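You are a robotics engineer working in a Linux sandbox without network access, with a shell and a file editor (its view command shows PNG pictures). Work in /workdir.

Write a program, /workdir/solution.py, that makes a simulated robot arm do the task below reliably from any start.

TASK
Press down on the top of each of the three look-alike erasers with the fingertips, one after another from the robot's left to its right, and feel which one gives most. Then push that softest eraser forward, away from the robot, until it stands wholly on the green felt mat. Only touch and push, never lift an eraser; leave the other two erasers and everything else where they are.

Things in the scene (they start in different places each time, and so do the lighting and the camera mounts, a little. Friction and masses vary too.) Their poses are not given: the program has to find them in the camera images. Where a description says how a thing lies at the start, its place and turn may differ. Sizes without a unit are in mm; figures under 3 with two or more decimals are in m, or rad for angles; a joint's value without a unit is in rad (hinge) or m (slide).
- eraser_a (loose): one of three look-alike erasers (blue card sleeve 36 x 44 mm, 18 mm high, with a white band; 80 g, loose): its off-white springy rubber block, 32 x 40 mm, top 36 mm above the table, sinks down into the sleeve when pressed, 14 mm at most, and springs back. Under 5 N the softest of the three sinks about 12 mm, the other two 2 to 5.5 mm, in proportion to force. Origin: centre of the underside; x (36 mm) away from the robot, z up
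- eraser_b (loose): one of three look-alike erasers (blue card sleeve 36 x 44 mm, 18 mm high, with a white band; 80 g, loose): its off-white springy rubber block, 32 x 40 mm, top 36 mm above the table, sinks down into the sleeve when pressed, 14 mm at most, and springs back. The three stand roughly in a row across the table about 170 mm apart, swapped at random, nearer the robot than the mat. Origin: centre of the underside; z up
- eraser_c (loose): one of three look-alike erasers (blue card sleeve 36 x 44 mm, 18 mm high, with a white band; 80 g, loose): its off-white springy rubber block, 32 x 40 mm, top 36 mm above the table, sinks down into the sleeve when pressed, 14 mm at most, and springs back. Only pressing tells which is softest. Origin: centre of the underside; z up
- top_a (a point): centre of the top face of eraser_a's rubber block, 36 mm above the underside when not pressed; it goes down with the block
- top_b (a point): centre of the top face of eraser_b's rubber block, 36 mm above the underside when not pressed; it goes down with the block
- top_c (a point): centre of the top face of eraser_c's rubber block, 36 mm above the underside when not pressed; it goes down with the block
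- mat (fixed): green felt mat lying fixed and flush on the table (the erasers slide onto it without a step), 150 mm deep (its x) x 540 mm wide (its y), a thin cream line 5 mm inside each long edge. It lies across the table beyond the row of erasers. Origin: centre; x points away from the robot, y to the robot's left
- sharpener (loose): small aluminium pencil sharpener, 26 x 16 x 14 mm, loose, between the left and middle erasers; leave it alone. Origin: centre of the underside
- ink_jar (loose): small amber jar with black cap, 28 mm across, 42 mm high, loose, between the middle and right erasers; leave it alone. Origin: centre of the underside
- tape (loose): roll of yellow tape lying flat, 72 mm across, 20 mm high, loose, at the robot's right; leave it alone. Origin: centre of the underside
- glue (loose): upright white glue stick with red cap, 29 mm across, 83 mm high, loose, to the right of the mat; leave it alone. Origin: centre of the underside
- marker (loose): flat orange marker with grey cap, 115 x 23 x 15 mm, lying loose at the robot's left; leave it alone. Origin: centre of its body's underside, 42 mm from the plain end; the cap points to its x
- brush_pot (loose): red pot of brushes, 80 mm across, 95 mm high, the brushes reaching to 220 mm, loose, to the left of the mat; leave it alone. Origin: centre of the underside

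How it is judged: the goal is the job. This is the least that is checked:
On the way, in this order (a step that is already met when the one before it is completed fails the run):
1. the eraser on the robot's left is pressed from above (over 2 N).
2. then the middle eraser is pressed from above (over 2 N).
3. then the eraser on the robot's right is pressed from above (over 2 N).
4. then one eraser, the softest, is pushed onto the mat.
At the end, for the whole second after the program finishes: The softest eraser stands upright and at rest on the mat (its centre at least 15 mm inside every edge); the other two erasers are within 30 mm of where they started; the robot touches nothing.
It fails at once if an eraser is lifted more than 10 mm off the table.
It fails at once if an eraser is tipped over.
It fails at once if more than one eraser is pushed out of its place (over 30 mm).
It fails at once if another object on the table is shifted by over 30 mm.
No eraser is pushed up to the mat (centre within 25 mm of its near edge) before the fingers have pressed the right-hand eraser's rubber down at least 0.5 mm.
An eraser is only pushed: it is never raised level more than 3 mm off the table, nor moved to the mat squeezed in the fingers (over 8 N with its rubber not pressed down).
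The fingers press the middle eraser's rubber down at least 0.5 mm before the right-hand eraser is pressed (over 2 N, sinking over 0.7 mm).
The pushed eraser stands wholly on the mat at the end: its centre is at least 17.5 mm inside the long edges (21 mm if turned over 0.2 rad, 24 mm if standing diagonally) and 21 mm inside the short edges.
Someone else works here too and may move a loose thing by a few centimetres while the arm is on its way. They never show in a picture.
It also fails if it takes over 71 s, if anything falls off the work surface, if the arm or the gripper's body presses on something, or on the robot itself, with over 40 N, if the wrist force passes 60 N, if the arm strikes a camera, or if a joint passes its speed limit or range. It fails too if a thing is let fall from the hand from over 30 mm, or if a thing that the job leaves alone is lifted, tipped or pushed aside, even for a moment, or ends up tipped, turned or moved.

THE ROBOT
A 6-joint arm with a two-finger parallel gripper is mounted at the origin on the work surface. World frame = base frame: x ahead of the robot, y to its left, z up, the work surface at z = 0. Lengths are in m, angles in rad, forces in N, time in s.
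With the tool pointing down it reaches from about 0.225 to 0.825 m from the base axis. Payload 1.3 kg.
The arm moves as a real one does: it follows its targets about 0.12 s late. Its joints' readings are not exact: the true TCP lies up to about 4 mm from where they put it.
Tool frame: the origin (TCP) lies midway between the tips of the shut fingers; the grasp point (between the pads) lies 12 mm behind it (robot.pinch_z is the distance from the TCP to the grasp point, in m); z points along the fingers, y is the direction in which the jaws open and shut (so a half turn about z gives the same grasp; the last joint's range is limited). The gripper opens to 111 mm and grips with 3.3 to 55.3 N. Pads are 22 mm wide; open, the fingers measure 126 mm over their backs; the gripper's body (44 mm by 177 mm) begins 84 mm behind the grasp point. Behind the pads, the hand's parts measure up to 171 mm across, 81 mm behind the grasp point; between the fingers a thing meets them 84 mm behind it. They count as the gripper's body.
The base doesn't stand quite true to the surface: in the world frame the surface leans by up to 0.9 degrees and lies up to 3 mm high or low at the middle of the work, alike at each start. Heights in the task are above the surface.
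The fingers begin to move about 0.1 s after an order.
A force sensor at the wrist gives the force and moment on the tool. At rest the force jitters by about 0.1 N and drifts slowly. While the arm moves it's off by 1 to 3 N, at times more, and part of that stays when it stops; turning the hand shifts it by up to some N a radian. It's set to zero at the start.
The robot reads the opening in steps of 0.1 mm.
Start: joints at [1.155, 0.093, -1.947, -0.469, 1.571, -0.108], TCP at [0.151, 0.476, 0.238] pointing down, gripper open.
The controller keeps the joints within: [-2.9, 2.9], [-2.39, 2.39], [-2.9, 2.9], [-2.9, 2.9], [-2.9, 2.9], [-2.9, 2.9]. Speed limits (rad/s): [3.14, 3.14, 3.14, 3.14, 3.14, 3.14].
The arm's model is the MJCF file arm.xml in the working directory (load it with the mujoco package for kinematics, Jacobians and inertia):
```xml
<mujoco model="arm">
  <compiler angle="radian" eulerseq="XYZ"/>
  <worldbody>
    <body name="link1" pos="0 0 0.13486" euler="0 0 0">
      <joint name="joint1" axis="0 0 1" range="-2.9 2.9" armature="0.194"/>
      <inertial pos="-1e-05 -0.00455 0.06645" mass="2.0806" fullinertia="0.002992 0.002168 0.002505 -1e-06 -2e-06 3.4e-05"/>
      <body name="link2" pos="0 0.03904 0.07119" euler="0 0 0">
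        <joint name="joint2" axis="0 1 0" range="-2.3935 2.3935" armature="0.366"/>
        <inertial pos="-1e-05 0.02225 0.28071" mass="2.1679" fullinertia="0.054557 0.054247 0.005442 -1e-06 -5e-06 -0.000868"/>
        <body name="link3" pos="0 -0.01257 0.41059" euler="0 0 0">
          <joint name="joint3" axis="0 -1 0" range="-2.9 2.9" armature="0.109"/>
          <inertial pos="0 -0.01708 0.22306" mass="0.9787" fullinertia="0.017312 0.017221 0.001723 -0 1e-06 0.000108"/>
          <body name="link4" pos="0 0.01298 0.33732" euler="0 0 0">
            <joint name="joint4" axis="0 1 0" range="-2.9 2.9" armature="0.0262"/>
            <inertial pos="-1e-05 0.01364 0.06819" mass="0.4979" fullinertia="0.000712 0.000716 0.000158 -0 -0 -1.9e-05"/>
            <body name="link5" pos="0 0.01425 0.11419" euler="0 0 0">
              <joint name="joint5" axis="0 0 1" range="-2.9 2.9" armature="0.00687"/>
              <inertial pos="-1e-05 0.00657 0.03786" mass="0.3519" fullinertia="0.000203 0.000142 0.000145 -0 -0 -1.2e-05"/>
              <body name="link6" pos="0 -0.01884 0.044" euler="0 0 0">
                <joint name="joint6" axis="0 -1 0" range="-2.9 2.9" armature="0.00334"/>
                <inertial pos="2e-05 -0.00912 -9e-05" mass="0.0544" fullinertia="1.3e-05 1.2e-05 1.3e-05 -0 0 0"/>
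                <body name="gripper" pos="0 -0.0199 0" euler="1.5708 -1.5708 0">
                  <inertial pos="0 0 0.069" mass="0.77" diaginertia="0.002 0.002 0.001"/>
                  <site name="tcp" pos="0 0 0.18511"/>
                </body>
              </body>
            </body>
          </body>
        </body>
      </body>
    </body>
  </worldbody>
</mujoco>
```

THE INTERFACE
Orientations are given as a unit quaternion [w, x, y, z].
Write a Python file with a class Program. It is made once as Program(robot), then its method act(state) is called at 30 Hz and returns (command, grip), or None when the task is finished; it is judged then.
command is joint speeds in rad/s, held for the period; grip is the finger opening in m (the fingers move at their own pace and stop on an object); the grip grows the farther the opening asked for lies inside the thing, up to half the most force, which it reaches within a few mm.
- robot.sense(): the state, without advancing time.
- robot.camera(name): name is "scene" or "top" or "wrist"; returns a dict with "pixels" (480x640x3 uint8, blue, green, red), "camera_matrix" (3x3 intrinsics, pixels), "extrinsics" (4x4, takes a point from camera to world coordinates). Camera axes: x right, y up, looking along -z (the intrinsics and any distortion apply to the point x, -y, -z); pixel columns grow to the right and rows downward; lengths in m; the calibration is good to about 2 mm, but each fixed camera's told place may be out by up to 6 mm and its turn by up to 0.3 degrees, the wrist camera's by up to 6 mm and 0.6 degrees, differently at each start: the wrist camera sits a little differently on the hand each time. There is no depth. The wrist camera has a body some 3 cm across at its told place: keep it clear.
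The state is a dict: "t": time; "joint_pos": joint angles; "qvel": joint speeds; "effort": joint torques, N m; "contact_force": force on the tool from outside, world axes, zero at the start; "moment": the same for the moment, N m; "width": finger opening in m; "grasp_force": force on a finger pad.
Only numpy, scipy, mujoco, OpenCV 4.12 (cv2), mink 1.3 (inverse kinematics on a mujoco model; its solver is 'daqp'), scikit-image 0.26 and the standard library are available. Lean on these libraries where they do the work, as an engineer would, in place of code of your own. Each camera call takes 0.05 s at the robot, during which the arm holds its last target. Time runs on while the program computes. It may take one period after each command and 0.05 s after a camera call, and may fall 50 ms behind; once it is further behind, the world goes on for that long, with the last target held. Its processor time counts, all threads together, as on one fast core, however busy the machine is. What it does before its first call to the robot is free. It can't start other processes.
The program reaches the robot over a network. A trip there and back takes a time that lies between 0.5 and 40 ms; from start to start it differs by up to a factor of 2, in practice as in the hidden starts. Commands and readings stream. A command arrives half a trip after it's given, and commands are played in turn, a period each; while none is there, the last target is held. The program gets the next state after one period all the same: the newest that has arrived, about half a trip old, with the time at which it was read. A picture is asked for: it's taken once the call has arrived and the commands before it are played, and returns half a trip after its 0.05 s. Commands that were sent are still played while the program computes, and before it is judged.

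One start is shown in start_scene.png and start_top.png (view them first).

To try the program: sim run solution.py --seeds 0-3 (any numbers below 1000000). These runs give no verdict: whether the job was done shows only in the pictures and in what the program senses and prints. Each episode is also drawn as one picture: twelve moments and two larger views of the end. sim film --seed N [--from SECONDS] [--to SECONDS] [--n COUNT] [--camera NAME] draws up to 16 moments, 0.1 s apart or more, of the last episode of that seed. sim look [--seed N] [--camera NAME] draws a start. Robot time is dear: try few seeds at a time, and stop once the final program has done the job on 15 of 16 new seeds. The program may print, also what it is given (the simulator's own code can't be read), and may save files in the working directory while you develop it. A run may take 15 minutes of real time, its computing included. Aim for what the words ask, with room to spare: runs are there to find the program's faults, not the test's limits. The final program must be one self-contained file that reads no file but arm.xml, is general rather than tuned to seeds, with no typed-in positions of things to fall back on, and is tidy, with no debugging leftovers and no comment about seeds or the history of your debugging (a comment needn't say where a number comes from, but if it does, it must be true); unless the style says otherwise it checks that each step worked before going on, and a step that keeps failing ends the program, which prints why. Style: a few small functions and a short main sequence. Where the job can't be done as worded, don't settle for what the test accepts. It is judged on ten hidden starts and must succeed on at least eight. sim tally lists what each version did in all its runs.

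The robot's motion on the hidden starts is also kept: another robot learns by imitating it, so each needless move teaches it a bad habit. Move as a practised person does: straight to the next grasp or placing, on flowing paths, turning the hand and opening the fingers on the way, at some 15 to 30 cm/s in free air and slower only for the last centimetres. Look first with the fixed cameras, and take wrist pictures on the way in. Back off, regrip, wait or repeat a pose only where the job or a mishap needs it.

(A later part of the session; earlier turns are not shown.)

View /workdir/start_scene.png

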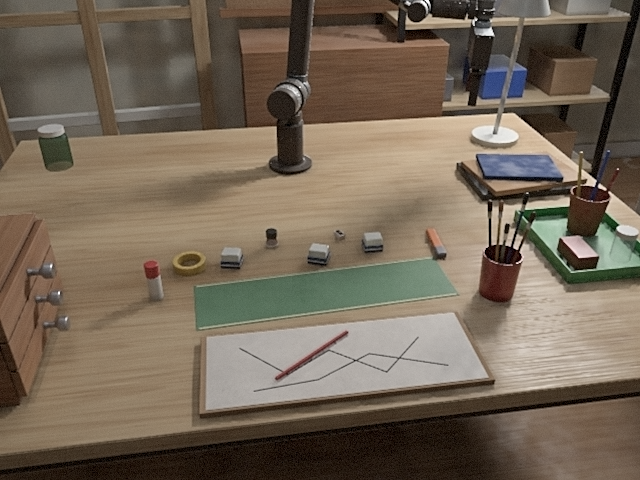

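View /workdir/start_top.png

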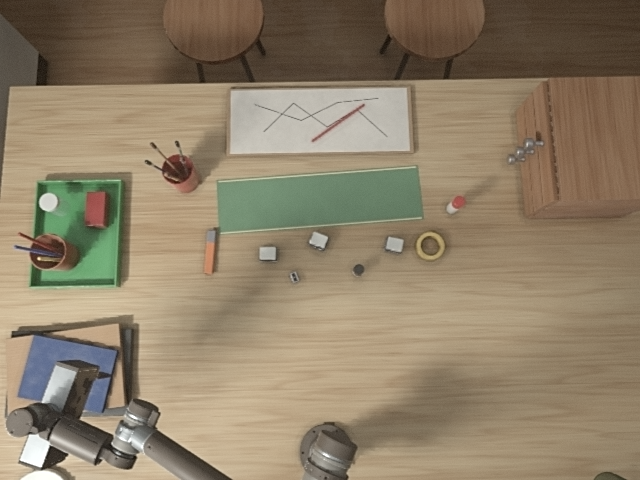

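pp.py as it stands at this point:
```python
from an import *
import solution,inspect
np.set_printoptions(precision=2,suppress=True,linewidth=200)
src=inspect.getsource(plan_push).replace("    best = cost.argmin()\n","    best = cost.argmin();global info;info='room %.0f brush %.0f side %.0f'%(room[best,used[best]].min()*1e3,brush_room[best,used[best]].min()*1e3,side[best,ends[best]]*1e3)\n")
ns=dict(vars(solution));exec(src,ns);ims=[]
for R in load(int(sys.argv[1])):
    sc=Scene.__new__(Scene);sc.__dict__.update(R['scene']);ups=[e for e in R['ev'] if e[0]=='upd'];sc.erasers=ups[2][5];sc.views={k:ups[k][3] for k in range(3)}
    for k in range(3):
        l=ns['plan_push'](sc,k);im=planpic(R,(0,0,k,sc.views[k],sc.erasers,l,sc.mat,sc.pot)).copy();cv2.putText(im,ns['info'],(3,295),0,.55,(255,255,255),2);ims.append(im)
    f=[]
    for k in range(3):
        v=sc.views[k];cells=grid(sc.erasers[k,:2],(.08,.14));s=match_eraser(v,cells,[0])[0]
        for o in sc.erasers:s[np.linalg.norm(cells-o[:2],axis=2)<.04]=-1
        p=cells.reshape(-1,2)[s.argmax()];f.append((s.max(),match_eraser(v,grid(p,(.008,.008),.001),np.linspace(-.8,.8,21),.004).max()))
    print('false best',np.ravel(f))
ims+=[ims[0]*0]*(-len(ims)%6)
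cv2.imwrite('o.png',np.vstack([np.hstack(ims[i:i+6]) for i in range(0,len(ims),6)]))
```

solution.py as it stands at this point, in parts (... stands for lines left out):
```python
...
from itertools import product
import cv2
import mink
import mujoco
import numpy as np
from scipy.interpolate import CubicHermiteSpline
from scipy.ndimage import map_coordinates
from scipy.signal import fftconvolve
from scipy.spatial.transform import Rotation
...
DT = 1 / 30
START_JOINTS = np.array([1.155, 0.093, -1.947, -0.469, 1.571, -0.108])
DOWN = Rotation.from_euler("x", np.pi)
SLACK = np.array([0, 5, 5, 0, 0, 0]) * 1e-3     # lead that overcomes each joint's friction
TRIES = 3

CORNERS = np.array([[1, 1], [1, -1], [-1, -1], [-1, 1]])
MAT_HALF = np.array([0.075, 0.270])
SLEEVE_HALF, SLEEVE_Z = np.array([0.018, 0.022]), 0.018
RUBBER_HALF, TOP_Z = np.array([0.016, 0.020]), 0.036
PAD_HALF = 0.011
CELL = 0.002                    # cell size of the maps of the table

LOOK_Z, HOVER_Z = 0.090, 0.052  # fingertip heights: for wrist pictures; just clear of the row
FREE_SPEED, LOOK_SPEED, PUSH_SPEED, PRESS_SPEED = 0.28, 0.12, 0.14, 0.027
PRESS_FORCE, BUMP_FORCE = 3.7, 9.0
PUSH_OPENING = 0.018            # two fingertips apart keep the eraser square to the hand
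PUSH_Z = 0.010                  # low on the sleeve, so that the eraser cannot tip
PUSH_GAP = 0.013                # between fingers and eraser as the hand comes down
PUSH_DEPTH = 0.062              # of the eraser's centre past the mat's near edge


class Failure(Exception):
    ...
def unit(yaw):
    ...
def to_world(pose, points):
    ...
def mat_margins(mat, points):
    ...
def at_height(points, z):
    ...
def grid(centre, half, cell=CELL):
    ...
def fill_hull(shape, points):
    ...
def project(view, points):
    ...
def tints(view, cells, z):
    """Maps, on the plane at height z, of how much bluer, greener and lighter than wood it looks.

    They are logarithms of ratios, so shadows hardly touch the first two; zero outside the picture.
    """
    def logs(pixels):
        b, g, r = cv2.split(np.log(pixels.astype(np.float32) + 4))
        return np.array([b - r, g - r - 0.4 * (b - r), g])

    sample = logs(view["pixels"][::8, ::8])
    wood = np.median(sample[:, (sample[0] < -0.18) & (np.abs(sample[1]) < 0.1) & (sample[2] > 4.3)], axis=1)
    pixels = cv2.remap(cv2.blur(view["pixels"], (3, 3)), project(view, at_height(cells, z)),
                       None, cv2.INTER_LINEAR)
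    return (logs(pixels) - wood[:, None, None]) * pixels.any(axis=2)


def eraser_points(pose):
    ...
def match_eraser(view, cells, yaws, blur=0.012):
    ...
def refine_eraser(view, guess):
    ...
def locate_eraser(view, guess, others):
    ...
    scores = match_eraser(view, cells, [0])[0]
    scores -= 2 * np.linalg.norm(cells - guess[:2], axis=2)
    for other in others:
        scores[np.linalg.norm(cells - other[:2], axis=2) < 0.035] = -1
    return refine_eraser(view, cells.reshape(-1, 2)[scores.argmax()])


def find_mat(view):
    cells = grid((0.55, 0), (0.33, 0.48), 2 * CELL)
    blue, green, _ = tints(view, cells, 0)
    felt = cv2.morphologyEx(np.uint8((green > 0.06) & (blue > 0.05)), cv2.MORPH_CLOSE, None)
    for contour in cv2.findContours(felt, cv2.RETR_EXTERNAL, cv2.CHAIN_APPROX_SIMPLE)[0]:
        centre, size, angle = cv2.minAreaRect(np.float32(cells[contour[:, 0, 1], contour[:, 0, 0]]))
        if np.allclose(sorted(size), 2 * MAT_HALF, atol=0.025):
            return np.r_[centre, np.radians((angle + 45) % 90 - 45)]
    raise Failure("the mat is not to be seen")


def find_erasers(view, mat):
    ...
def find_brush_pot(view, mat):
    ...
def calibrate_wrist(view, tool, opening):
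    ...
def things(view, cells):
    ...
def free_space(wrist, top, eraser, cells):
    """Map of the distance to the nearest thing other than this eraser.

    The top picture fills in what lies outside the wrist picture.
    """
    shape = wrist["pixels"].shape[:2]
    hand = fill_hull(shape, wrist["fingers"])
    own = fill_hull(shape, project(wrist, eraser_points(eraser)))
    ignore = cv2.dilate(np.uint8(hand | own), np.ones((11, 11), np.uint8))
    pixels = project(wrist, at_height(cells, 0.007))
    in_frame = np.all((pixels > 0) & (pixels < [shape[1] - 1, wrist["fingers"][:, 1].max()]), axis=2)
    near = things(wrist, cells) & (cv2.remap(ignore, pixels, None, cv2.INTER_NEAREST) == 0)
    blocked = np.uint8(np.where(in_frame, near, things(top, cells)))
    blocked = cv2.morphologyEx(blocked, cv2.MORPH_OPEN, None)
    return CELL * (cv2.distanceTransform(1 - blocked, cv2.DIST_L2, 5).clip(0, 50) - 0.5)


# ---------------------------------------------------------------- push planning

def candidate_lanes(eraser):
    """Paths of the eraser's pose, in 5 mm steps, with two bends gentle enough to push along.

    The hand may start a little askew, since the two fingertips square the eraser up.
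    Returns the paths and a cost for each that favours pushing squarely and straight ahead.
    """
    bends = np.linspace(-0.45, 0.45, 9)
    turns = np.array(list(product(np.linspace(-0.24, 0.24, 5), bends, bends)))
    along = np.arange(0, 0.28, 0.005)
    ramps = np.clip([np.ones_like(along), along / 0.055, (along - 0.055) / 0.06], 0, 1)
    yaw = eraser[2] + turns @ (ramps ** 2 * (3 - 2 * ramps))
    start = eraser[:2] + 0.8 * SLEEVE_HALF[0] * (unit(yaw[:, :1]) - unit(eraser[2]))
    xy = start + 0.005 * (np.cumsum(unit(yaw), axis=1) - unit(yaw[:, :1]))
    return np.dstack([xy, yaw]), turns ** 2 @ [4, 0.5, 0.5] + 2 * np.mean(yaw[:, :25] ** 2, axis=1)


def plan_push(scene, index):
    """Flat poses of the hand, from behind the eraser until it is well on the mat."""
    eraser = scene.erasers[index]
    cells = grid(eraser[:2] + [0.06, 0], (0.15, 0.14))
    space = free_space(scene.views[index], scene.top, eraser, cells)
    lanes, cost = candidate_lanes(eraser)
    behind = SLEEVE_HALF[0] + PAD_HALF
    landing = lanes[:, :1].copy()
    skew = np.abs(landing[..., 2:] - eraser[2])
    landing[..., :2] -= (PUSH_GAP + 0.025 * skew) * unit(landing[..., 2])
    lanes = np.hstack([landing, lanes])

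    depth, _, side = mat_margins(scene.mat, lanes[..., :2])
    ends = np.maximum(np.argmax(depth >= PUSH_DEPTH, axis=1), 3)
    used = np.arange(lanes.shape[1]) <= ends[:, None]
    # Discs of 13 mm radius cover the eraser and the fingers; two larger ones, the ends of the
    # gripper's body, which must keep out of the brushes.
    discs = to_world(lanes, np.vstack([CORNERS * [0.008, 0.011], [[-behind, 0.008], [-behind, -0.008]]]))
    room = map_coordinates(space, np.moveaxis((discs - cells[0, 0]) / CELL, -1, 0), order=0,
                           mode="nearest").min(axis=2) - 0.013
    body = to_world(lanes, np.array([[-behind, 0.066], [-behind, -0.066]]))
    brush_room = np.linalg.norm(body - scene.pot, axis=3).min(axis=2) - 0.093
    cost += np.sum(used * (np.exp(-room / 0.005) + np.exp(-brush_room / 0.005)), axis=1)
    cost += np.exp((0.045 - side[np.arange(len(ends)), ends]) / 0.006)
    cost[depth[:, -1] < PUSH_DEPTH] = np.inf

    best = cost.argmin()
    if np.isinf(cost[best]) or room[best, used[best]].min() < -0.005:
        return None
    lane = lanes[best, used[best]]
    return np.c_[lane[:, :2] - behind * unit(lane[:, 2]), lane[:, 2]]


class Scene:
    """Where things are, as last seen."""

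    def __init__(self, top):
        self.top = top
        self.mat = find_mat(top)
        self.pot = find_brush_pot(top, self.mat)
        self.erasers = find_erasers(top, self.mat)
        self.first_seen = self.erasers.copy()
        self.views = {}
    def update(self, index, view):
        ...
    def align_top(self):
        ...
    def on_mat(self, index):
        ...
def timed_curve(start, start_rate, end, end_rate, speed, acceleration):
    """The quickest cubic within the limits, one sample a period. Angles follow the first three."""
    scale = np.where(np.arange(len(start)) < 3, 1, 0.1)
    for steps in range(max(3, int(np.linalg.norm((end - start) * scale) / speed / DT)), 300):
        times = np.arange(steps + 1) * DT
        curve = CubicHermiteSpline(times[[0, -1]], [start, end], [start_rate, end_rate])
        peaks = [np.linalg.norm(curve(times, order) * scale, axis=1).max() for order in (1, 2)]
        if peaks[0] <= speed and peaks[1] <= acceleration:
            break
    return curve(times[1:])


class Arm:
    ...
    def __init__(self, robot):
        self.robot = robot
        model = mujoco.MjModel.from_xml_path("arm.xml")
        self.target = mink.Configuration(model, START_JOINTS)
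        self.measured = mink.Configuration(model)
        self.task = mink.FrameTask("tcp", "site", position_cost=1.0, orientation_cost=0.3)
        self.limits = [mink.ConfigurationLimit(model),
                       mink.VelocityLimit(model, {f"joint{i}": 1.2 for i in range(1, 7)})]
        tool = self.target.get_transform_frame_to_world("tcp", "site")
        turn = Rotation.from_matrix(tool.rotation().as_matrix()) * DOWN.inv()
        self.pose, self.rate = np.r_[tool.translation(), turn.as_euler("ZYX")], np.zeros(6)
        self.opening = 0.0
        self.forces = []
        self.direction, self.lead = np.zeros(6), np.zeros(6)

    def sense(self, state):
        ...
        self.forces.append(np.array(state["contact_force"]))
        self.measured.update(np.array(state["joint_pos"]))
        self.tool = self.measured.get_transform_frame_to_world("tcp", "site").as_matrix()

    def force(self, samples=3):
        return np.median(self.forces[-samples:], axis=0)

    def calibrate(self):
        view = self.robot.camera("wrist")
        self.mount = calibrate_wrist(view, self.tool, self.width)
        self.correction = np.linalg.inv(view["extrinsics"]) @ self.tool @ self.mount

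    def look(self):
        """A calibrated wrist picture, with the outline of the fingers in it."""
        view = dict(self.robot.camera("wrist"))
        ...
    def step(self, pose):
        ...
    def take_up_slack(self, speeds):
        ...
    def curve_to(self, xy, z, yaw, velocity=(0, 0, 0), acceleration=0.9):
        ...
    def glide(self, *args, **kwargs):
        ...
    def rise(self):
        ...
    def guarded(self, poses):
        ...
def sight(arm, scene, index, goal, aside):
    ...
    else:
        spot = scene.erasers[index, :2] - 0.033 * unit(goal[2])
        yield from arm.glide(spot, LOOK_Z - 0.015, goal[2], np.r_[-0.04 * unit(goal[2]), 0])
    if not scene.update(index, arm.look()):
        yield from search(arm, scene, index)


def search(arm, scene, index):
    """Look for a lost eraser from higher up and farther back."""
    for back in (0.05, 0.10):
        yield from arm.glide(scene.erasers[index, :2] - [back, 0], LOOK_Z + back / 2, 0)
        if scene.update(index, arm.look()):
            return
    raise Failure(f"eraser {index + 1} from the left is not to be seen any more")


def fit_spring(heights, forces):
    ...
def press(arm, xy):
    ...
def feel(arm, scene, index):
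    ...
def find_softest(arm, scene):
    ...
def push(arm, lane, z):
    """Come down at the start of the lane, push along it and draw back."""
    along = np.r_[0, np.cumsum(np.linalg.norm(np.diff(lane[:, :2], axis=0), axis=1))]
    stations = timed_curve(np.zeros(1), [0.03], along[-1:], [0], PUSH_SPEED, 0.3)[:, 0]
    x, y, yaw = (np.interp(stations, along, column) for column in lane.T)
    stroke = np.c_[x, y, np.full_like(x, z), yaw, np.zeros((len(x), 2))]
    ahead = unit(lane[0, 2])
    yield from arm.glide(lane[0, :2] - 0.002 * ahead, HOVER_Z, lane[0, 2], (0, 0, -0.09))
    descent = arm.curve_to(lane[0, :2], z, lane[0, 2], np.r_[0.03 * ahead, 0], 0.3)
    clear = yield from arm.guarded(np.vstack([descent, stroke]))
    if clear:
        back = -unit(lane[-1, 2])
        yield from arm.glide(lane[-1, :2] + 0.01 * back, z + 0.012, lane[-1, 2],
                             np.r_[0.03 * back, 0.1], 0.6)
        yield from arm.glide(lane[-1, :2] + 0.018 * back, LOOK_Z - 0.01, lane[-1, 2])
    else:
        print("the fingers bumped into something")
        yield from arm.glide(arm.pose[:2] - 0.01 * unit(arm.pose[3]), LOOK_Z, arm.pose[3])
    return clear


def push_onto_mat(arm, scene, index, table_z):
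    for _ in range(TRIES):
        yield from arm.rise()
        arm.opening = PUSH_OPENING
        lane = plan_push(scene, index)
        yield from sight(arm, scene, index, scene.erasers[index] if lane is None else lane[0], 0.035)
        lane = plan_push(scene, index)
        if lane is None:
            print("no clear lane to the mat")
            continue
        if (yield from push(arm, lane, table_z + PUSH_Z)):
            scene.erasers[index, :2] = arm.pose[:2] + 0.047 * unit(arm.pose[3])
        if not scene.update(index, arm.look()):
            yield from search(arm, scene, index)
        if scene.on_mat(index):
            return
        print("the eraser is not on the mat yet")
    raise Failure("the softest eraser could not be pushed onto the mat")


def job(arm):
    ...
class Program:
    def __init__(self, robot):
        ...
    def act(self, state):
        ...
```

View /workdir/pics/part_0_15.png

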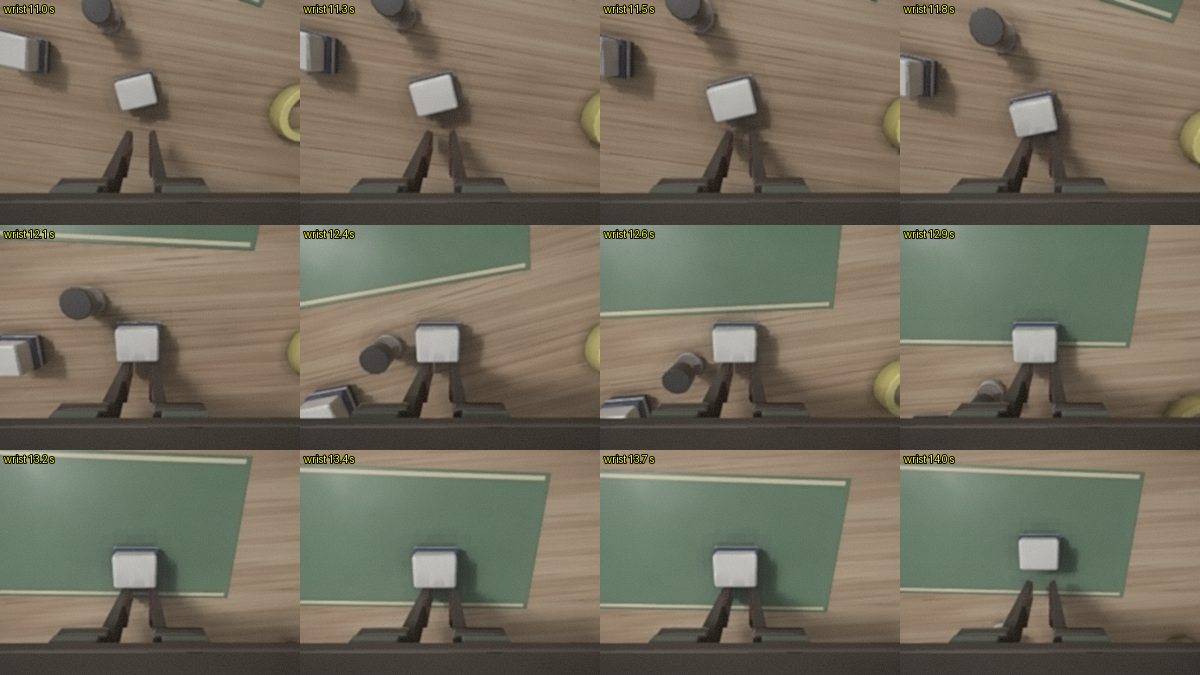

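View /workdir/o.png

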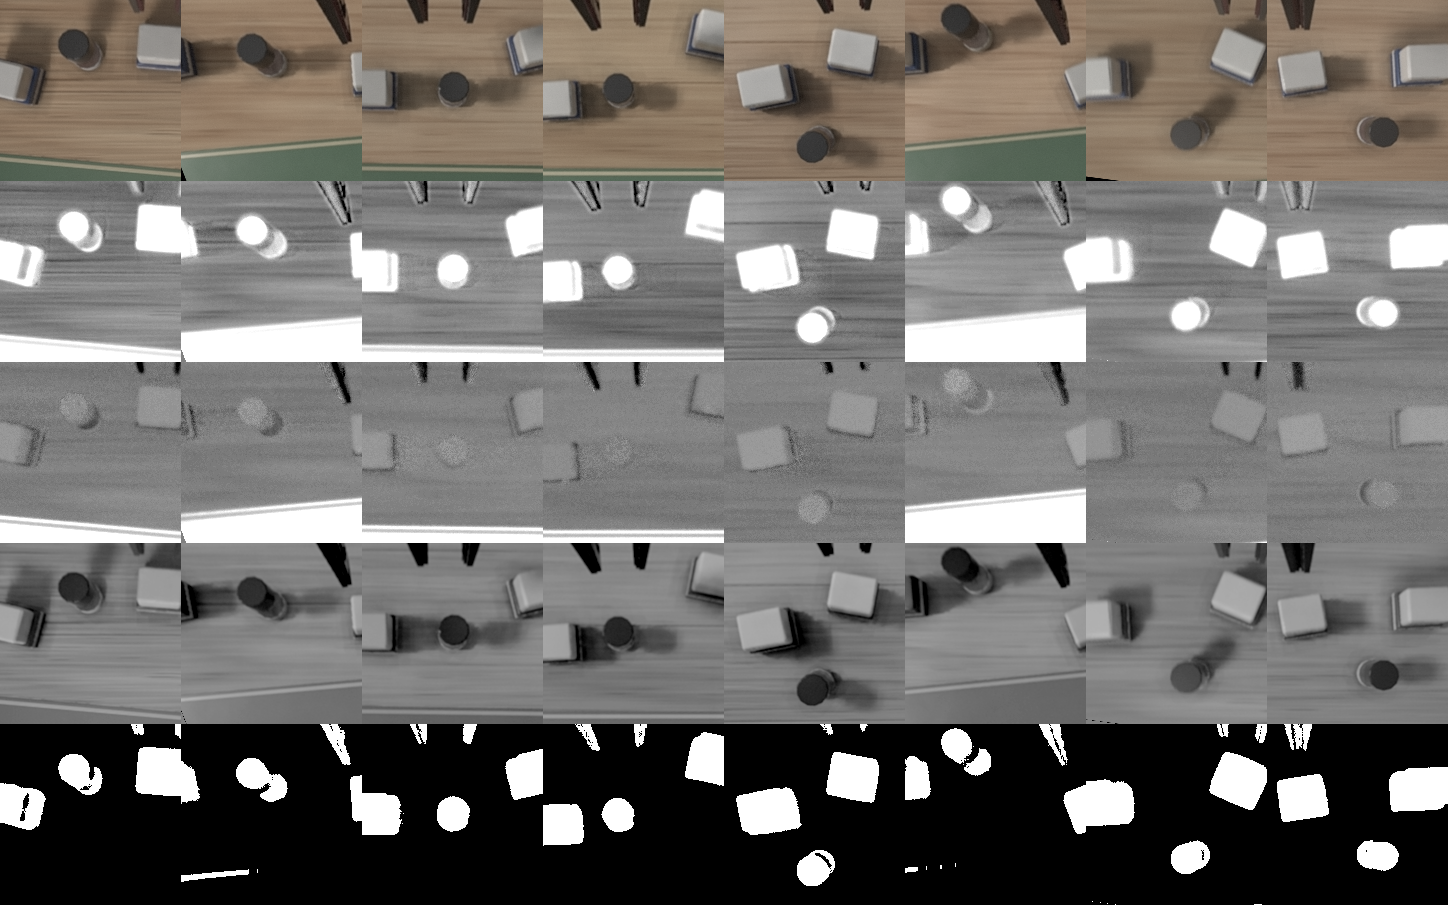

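```bash
cd /workdir; python - <<'E'
s=open('solution.py').read()
def rep(a,b):
    global s
    assert s.count(a)==1,a
    s=s.replace(a,b)
rep("    blocked = cv2.morphologyEx(blocked, cv2.MORPH_OPEN, None)\n","    blocked = cv2.morphologyEx(blocked, cv2.MORPH_CLOSE, np.ones((5, 5), np.uint8))\n    blocked = cv2.morphologyEx(blocked, cv2.MORPH_OPEN, None)\n")
rep("    in_frame = np.all((pixels > 0) & (pixels < [shape[1] - 1, wrist[\"fingers\"][:, 1].max()]), axis=2)","    frame = [shape[1] - 1, wrist[\"fingers\"][:, 1].max()]\n    in_frame = np.all((pixels > 0) & (pixels < frame), axis=2)")
rep("    wood = np.median(sample[:, (sample[0] < -0.18) & (np.abs(sample[1]) < 0.1) & (sample[2] > 4.3)], axis=1)","    brown = (sample[0] < -0.18) & (np.abs(sample[1]) < 0.1) & (sample[2] > np.log(70))\n    wood = np.median(sample[:, brown], axis=1)")
rep("np.linalg.norm(np.diff(lane[:, :2], axis=0), axis=1))]","np.linalg.norm(np.diff(lane, axis=0) * [1, 1, TURN_ARM], axis=1))]")
rep("np.where(np.arange(len(start)) < 3, 1, 0.1)","np.where(np.arange(len(start)) < 3, 1, TURN_ARM)")
rep("PRESS_FORCE, BUMP_FORCE","TURN_ARM = 0.13                 # a radian of turn counts as this much travel in speed limits\nPRESS_FORCE, BUMP_FORCE")
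rep('f"joint{i}": 1.2','f"joint{i}": 2.0')
rep('"""The quickest cubic within the limits, one sample a period. Angles follow the first three."""','"""The quickest cubic within the limits, sampled once a period."""')
a=s.index("def candidate_lanes");b=s.index("class Scene")
s=s[:a]+'''def candidate_lanes(eraser):
    """Paths of the eraser's pose, in 5 mm steps, with two bends gentle enough to push along.

    Each begins with one pose set back, for the hand to come down clear of the eraser. The hand
    may start a little askew, since the two fingertips square the eraser up.
    Returns the paths and a cost for each that favours pushing squarely and straight ahead.
    """
    bends = np.linspace(-0.45, 0.45, 9)
    turns = np.array(list(product(np.linspace(-0.24, 0.24, 5), bends, bends)))
    along = np.arange(0, 0.30, 0.005)
    ramps = np.clip([np.ones_like(along), along / 0.055, (along - 0.055) / 0.06], 0, 1)
    yaw = eraser[2] + turns @ (ramps ** 2 * (3 - 2 * ramps))
    ahead = unit(yaw[:, :1])
    start = eraser[:2] + 0.8 * SLEEVE_HALF[0] * (ahead - unit(eraser[2]))
    xy = start + 0.005 * (np.cumsum(unit(yaw), axis=1) - ahead)
    landing = start - (PUSH_GAP + 0.025 * np.abs(turns[:, :1, None])) * ahead
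    lanes = np.hstack([np.dstack([landing, yaw[:, :1]]), np.dstack([xy, yaw])])
    return lanes, turns ** 2 @ [4, 0.5, 0.5] + 2 * np.mean(yaw[:, :25] ** 2, axis=1)


def clearances(scene, index, lanes):
    """Room at each pose of each lane: around eraser and fingers, and from the brushes.

    Discs of 13 mm radius stand for the eraser and the fingers, and discs of 28 mm radius for
    the ends of the gripper's body. The brushes spread some 65 mm from their pot's centre.
    """
    eraser = scene.erasers[index]
    cells = grid(eraser[:2] + [0.06, 0], (0.15, 0.14))
    space = free_space(scene.views[index], scene.top, eraser, cells)
    discs = np.vstack([CORNERS * [0.008, 0.011], [[-BEHIND, 0.007], [-BEHIND, -0.007]]])
    places = np.moveaxis((to_world(lanes, discs) - cells[0, 0]) / CELL, -1, 0)
    room = map_coordinates(space, places, order=0, mode="nearest").min(axis=2) - 0.013
    body = to_world(lanes, np.array([[-BEHIND, 0.066], [-BEHIND, -0.066]]))
    return room, np.linalg.norm(body - scene.pot, axis=3).min(axis=2) - 0.028 - 0.065


def plan_push(scene, index):
    """Flat poses of the hand from behind the eraser until it is well on the mat, or None."""
    lanes, cost = candidate_lanes(scene.erasers[index])
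    depth, _, side = mat_margins(scene.mat, lanes[..., :2])
    ends = np.maximum(np.argmax(depth >= PUSH_DEPTH, axis=1), 3)
    used = np.arange(lanes.shape[1]) <= ends[:, None]
    room, brush_room = clearances(scene, index, lanes)
    cost += np.sum(used * (np.exp(-room / 0.005) + np.exp(-brush_room / 0.005)), axis=1)
    cost += np.exp((0.045 - side[np.arange(len(ends)), ends]) / 0.006)
    cost[depth[:, -1] < PUSH_DEPTH] = np.inf
    best = cost.argmin()
    if np.isinf(cost[best]) or room[best, used[best]].min() < -0.005:
        return None
    lane = lanes[best, used[best]]
    return np.c_[lane[:, :2] - BEHIND * unit(lane[:, 2]), lane[:, 2]]


'''+s[b:]
rep("PAD_HALF = 0.011\n","PAD_HALF = 0.011\nBEHIND = SLEEVE_HALF[0] + PAD_HALF      # from the eraser's centre to the TCP while pushing\n")
rep('''        if (yield from push(arm, lane, table_z + PUSH_Z)):
            scene.erasers[index, :2] = arm.pose[:2] + 0.047 * unit(arm.pose[3])
''','''        if (yield from push(arm, lane, table_z + PUSH_Z)):
            scene.erasers[index, :2] = lane[-1, :2] + BEHIND * unit(lane[-1, 2])
''')
rep('"""Come down at the start of the lane, push along it and draw back."""','"""Come down at the start of the lane, push along it and draw back; False after a bump."""')
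rep("def push_onto_mat(arm, scene, index, table_z):\n",'def push_onto_mat(arm, scene, index, table_z):\n    """Push one eraser until a wrist picture shows it wholly on the mat."""\n')
rep("def find_mat(view):\n",'def find_mat(view):\n    """Pose of the green patch that has the mat\'s size."""\n')
rep("    def calibrate(self):\n",'    def calibrate(self):\n        """Correct the wrist camera\'s told place; the fingers must be open."""\n')
rep("def search(arm","def search(arm")
open('solution.py','w').write(s)
E
awk 'length>100{print FILENAME": "FNR": "length}' solution.py; sed -n '15,50p;300,520p' solution.py; python pp.py 12 >/dev/null
```

View /workdir/o.png

```text
solution.py: 532: 101
import mujoco
import numpy as np
from scipy.interpolate import CubicHermiteSpline
from scipy.ndimage import map_coordinates
from scipy.signal import fftconvolve
from scipy.spatial.transform import Rotation

cv2.setNumThreads(1)

DT = 1 / 30
START_JOINTS = np.array([1.155, 0.093, -1.947, -0.469, 1.571, -0.108])
DOWN = Rotation.from_euler("x", np.pi)
SLACK = np.array([0, 5, 5, 0, 0, 0]) * 1e-3     # lead that overcomes each joint's friction
TRIES = 3

CORNERS = np.array([[1, 1], [1, -1], [-1, -1], [-1, 1]])
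MAT_HALF = np.array([0.075, 0.270])
SLEEVE_HALF, SLEEVE_Z = np.array([0.018, 0.022]), 0.018
RUBBER_HALF, TOP_Z = np.array([0.016, 0.020]), 0.036
PAD_HALF = 0.011
BEHIND = SLEEVE_HALF[0] + PAD_HALF      # from the eraser's centre to the TCP while pushing
CELL = 0.002                    # cell size of the maps of the table

LOOK_Z, HOVER_Z = 0.090, 0.052  # fingertip heights: for wrist pictures; just clear of the row
FREE_SPEED, LOOK_SPEED, PUSH_SPEED, PRESS_SPEED = 0.28, 0.12, 0.14, 0.027
TURN_ARM = 0.13                 # a radian of turn counts as this much travel in speed limits
PRESS_FORCE, BUMP_FORCE = 3.7, 9.0
PUSH_OPENING = 0.018            # two fingertips apart keep the eraser square to the hand
PUSH_Z = 0.010                  # low on the sleeve, so that the eraser cannot tip
PUSH_GAP = 0.013                # between fingers and eraser as the hand comes down
PUSH_DEPTH = 0.062              # of the eraser's centre past the mat's near edge


class Failure(Exception):
    """The job cannot go on; the message says why."""

        self.erasers = find_erasers(top, self.mat)
        self.first_seen = self.erasers.copy()
        self.views = {}

    def update(self, index, view):
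        """Find one eraser again in a wrist picture; tells whether that worked."""
        pose = locate_eraser(view, self.erasers[index], np.delete(self.erasers, index, axis=0))
        if pose is not None:
            self.erasers[index], self.views[index] = pose, view
        return pose is not None

    def align_top(self):
        """Take out the top camera's error, which the wrist pictures of the erasers reveal."""
        error = np.median(self.erasers - self.first_seen, axis=0)[:2].clip(-0.015, 0.015)
        self.mat[:2] += error
        self.pot += error
        self.top["extrinsics"][:2, 3] += error

    def on_mat(self, index):
        corners = to_world(self.erasers[index], CORNERS * SLEEVE_HALF)
        return np.min(mat_margins(self.mat, corners)) > 0.005


# ---------------------------------------------------------------- arm

def timed_curve(start, start_rate, end, end_rate, speed, acceleration):
    """The quickest cubic within the limits, sampled once a period."""
    scale = np.where(np.arange(len(start)) < 3, 1, TURN_ARM)
    for steps in range(max(3, int(np.linalg.norm((end - start) * scale) / speed / DT)), 300):
        times = np.arange(steps + 1) * DT
        curve = CubicHermiteSpline(times[[0, -1]], [start, end], [start_rate, end_rate])
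        peaks = [np.linalg.norm(curve(times, order) * scale, axis=1).max() for order in (1, 2)]
        if peaks[0] <= speed and peaks[1] <= acceleration:
            break
    return curve(times[1:])


class Arm:
    """Turns hand poses into joint speeds and keeps the newest readings."""

    def __init__(self, robot):
        self.robot = robot
        model = mujoco.MjModel.from_xml_path("arm.xml")
        self.target = mink.Configuration(model, START_JOINTS)
        self.measured = mink.Configuration(model)
        self.task = mink.FrameTask("tcp", "site", position_cost=1.0, orientation_cost=0.3)
        self.limits = [mink.ConfigurationLimit(model),
                       mink.VelocityLimit(model, {f"joint{i}": 2.0 for i in range(1, 7)})]
        tool = self.target.get_transform_frame_to_world("tcp", "site")
        turn = Rotation.from_matrix(tool.rotation().as_matrix()) * DOWN.inv()
        self.pose, self.rate = np.r_[tool.translation(), turn.as_euler("ZYX")], np.zeros(6)
        self.opening = 0.0
        self.forces = []
        self.direction, self.lead = np.zeros(6), np.zeros(6)

    def sense(self, state):
        self.width = state["width"]
        self.forces.append(np.array(state["contact_force"]))
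        self.measured.update(np.array(state["joint_pos"]))
        self.tool = self.measured.get_transform_frame_to_world("tcp", "site").as_matrix()

    def force(self, samples=3):
        return np.median(self.forces[-samples:], axis=0)

    def calibrate(self):
        """Correct the wrist camera's told place; the fingers must be open."""
        view = self.robot.camera("wrist")
        self.mount = calibrate_wrist(view, self.tool, self.width)
        self.correction = np.linalg.inv(view["extrinsics"]) @ self.tool @ self.mount

    def look(self):
        """A calibrated wrist picture, with the outline of the fingers in it."""
        view = dict(self.robot.camera("wrist"))
        view["extrinsics"] = view["extrinsics"] @ self.correction
        half = max(self.width, self.opening) / 2
        fingers = np.vstack([at_height(CORNERS * [PAD_HALF, half + 0.008], 0),
                             at_height(CORNERS * [PAD_HALF, half + 0.014], -0.075)])
        view["fingers"] = project(dict(view, extrinsics=self.mount), fingers)
        return view

    def step(self, pose):
        """The command that takes the arm's target to this hand pose in one period."""
        self.rate, self.pose = (pose - self.pose) / DT, pose
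        turn = mink.SO3.from_matrix((Rotation.from_euler("ZYX", pose[3:]) * DOWN).as_matrix())
        self.task.set_target(mink.SE3.from_rotation_and_translation(turn, pose[:3]))
        speeds = mink.solve_ik(self.target, [self.task], DT, "daqp", 1e-6, limits=self.limits)
        self.target.integrate_inplace(speeds, DT)
        return speeds + self.take_up_slack(speeds), self.opening

    def take_up_slack(self, speeds):
        """Extra joint speeds that free a joint as it reverses, and fade once it runs.

        Without them the elbow sticks as the hand lifts off, and the fingertips drag the eraser.
        """
        direction = np.clip(self.direction + speeds * DT / 0.0005, -1, 1)
        change = np.clip(direction - self.direction, -0.7, 0.7)
        extra = SLACK * change / DT - self.lead / 0.6
        self.direction += change
        self.lead += extra * DT
        return extra

    def curve_to(self, xy, z, yaw, velocity=(0, 0, 0), acceleration=0.9):
        """Hand poses that flow on from the present motion and arrive with this velocity."""
        return timed_curve(self.pose, self.rate, np.r_[xy, z, yaw, 0, 0], np.r_[velocity, 0, 0, 0],
                           FREE_SPEED, acceleration)

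    def glide(self, *args, **kwargs):
        for pose in self.curve_to(*args, **kwargs):
            yield self.step(pose)

    def rise(self):
        """Straight up, gathering speed gently, until the row is cleared."""
        while self.pose[2] < HOVER_Z - 0.003:
            yield self.step(self.pose + [0, 0, (max(self.rate[2], 0) + 0.3 * DT) * DT, 0, 0, 0])

    def guarded(self, poses):
        """Follow the poses; returns False as soon as the fingers bump into something."""
        zero = self.force(10)
        for pose in poses:
            if np.linalg.norm(self.force(2) - zero) > BUMP_FORCE:
                self.rate = np.zeros(6)
                return False
            yield self.step(pose)
        return True


# ---------------------------------------------------------------- steps

def sight(arm, scene, index, goal, aside):
    """Travel towards the flat pose goal and look at the eraser when `aside` short of it."""
    yield from arm.rise()
    back = arm.pose[:2] - goal[:2]
    if abs(back[1]) > 0.06:     # from the side, the fingers do not hide the eraser
        back *= aside / abs(back[1])
        spot = goal[:2] + [np.clip(back[0], -0.04, 0.03), back[1]]
        velocity = np.r_[LOOK_SPEED * -back / np.linalg.norm(back), -0.03]
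        yield from arm.glide(spot, LOOK_Z, goal[2], velocity)
    else:
        spot = scene.erasers[index, :2] - 0.033 * unit(goal[2])
        yield from arm.glide(spot, LOOK_Z - 0.015, goal[2], np.r_[-0.04 * unit(goal[2]), 0])
    if not scene.update(index, arm.look()):
        yield from search(arm, scene, index)


def search(arm, scene, index):
    """Look for a lost eraser from higher up and farther back."""
    for back in (0.05, 0.10):
        yield from arm.glide(scene.erasers[index, :2] - [back, 0], LOOK_Z + back / 2, 0)
        if scene.update(index, arm.look()):
            return
    raise Failure(f"eraser {index + 1} from the left is not to be seen any more")


def fit_spring(heights, forces):
    """Height of first touch and the give under 5 N, from a flat-then-linear force curve."""
    fits = []
    for touch in np.arange(heights.min() + 0.0005, heights.max(), 0.0003):
        terms = np.c_[np.ones_like(heights), np.maximum(touch - heights, 0)]
        line = np.linalg.lstsq(terms, forces, rcond=None)[0]
        fits.append((np.sum((terms @ line - forces) ** 2), touch, 5 / line[1]))
    return min(fits)[1:]


def press(arm, xy):
    """Press down at xy; returns (height of touch, give), or None if no rubber was felt."""
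    yield from arm.glide(xy, HOVER_Z, 0, (0, 0, -PRESS_SPEED))
    heights, forces, held = [], [], 0
    while held < 6:
        heights.append(arm.tool[2, 3])
        forces.append(arm.forces[-1][2])
        load = arm.force()[2] - np.median(forces[:10])
        if heights[-1] < TOP_Z - (0.010 if load < 1.5 else 0.022):
            return None
        firm = load > (0.7 if held else 1) * PRESS_FORCE
        held += firm
        speed = 0 if firm else PRESS_SPEED * np.clip(1.15 - load / 4, 0.45, 1)
        yield arm.step(arm.pose - [0, 0, speed * DT, 0, 0, 0])
    touch, give = fit_spring(np.array(heights[3:]), np.array(forces[3:]))
    return (touch, give) if abs(touch - TOP_Z) < 0.01 and 0.001 < give < 0.02 else None


def feel(arm, scene, index):
    """Press one eraser; returns the height of its top and its give under 5 N."""
    for _ in range(TRIES):
        yield from sight(arm, scene, index, scene.erasers[index] * [1, 1, 0], 0.05)
        felt = yield from press(arm, scene.erasers[index, :2])
        if felt:
            print(f"eraser {index + 1} from the left gives {felt[1] * 1000:.1f} mm under 5 N")
            return felt
        print(f"the press on eraser {index + 1} from the left met no rubber")
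    raise Failure(f"eraser {index + 1} from the left could not be pressed")


def find_softest(arm, scene):
    """Returns the softest eraser's index and the height of the table under it."""
    for _ in range(2):
        felt = []
        for index in range(3):
            felt.append((yield from feel(arm, scene, index)))
        touch, give = np.transpose(felt)
        if give.max() > 1.4 * np.median(give):
            return give.argmax(), touch[give.argmax()] - TOP_Z
    raise Failure("no eraser is clearly softer than the others")


def push(arm, lane, z):
    """Come down at the start of the lane, push along it and draw back; False after a bump."""
    along = np.r_[0, np.cumsum(np.linalg.norm(np.diff(lane, axis=0) * [1, 1, TURN_ARM], axis=1))]
    stations = timed_curve(np.zeros(1), [0.03], along[-1:], [0], PUSH_SPEED, 0.3)[:, 0]
    x, y, yaw = (np.interp(stations, along, column) for column in lane.T)
    stroke = np.c_[x, y, np.full_like(x, z), yaw, np.zeros((len(x), 2))]
    ahead = unit(lane[0, 2])
    yield from arm.glide(lane[0, :2] - 0.002 * ahead, HOVER_Z, lane[0, 2], (0, 0, -0.09))
    descent = arm.curve_to(lane[0, :2], z, lane[0, 2], np.r_[0.03 * ahead, 0], 0.3)
    clear = yield from arm.guarded(np.vstack([descent, stroke]))
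    if clear:
        back = -unit(lane[-1, 2])
        yield from arm.glide(lane[-1, :2] + 0.01 * back, z + 0.012, lane[-1, 2],
                             np.r_[0.03 * back, 0.1], 0.6)
        yield from arm.glide(lane[-1, :2] + 0.018 * back, LOOK_Z - 0.01, lane[-1, 2])
    else:
```

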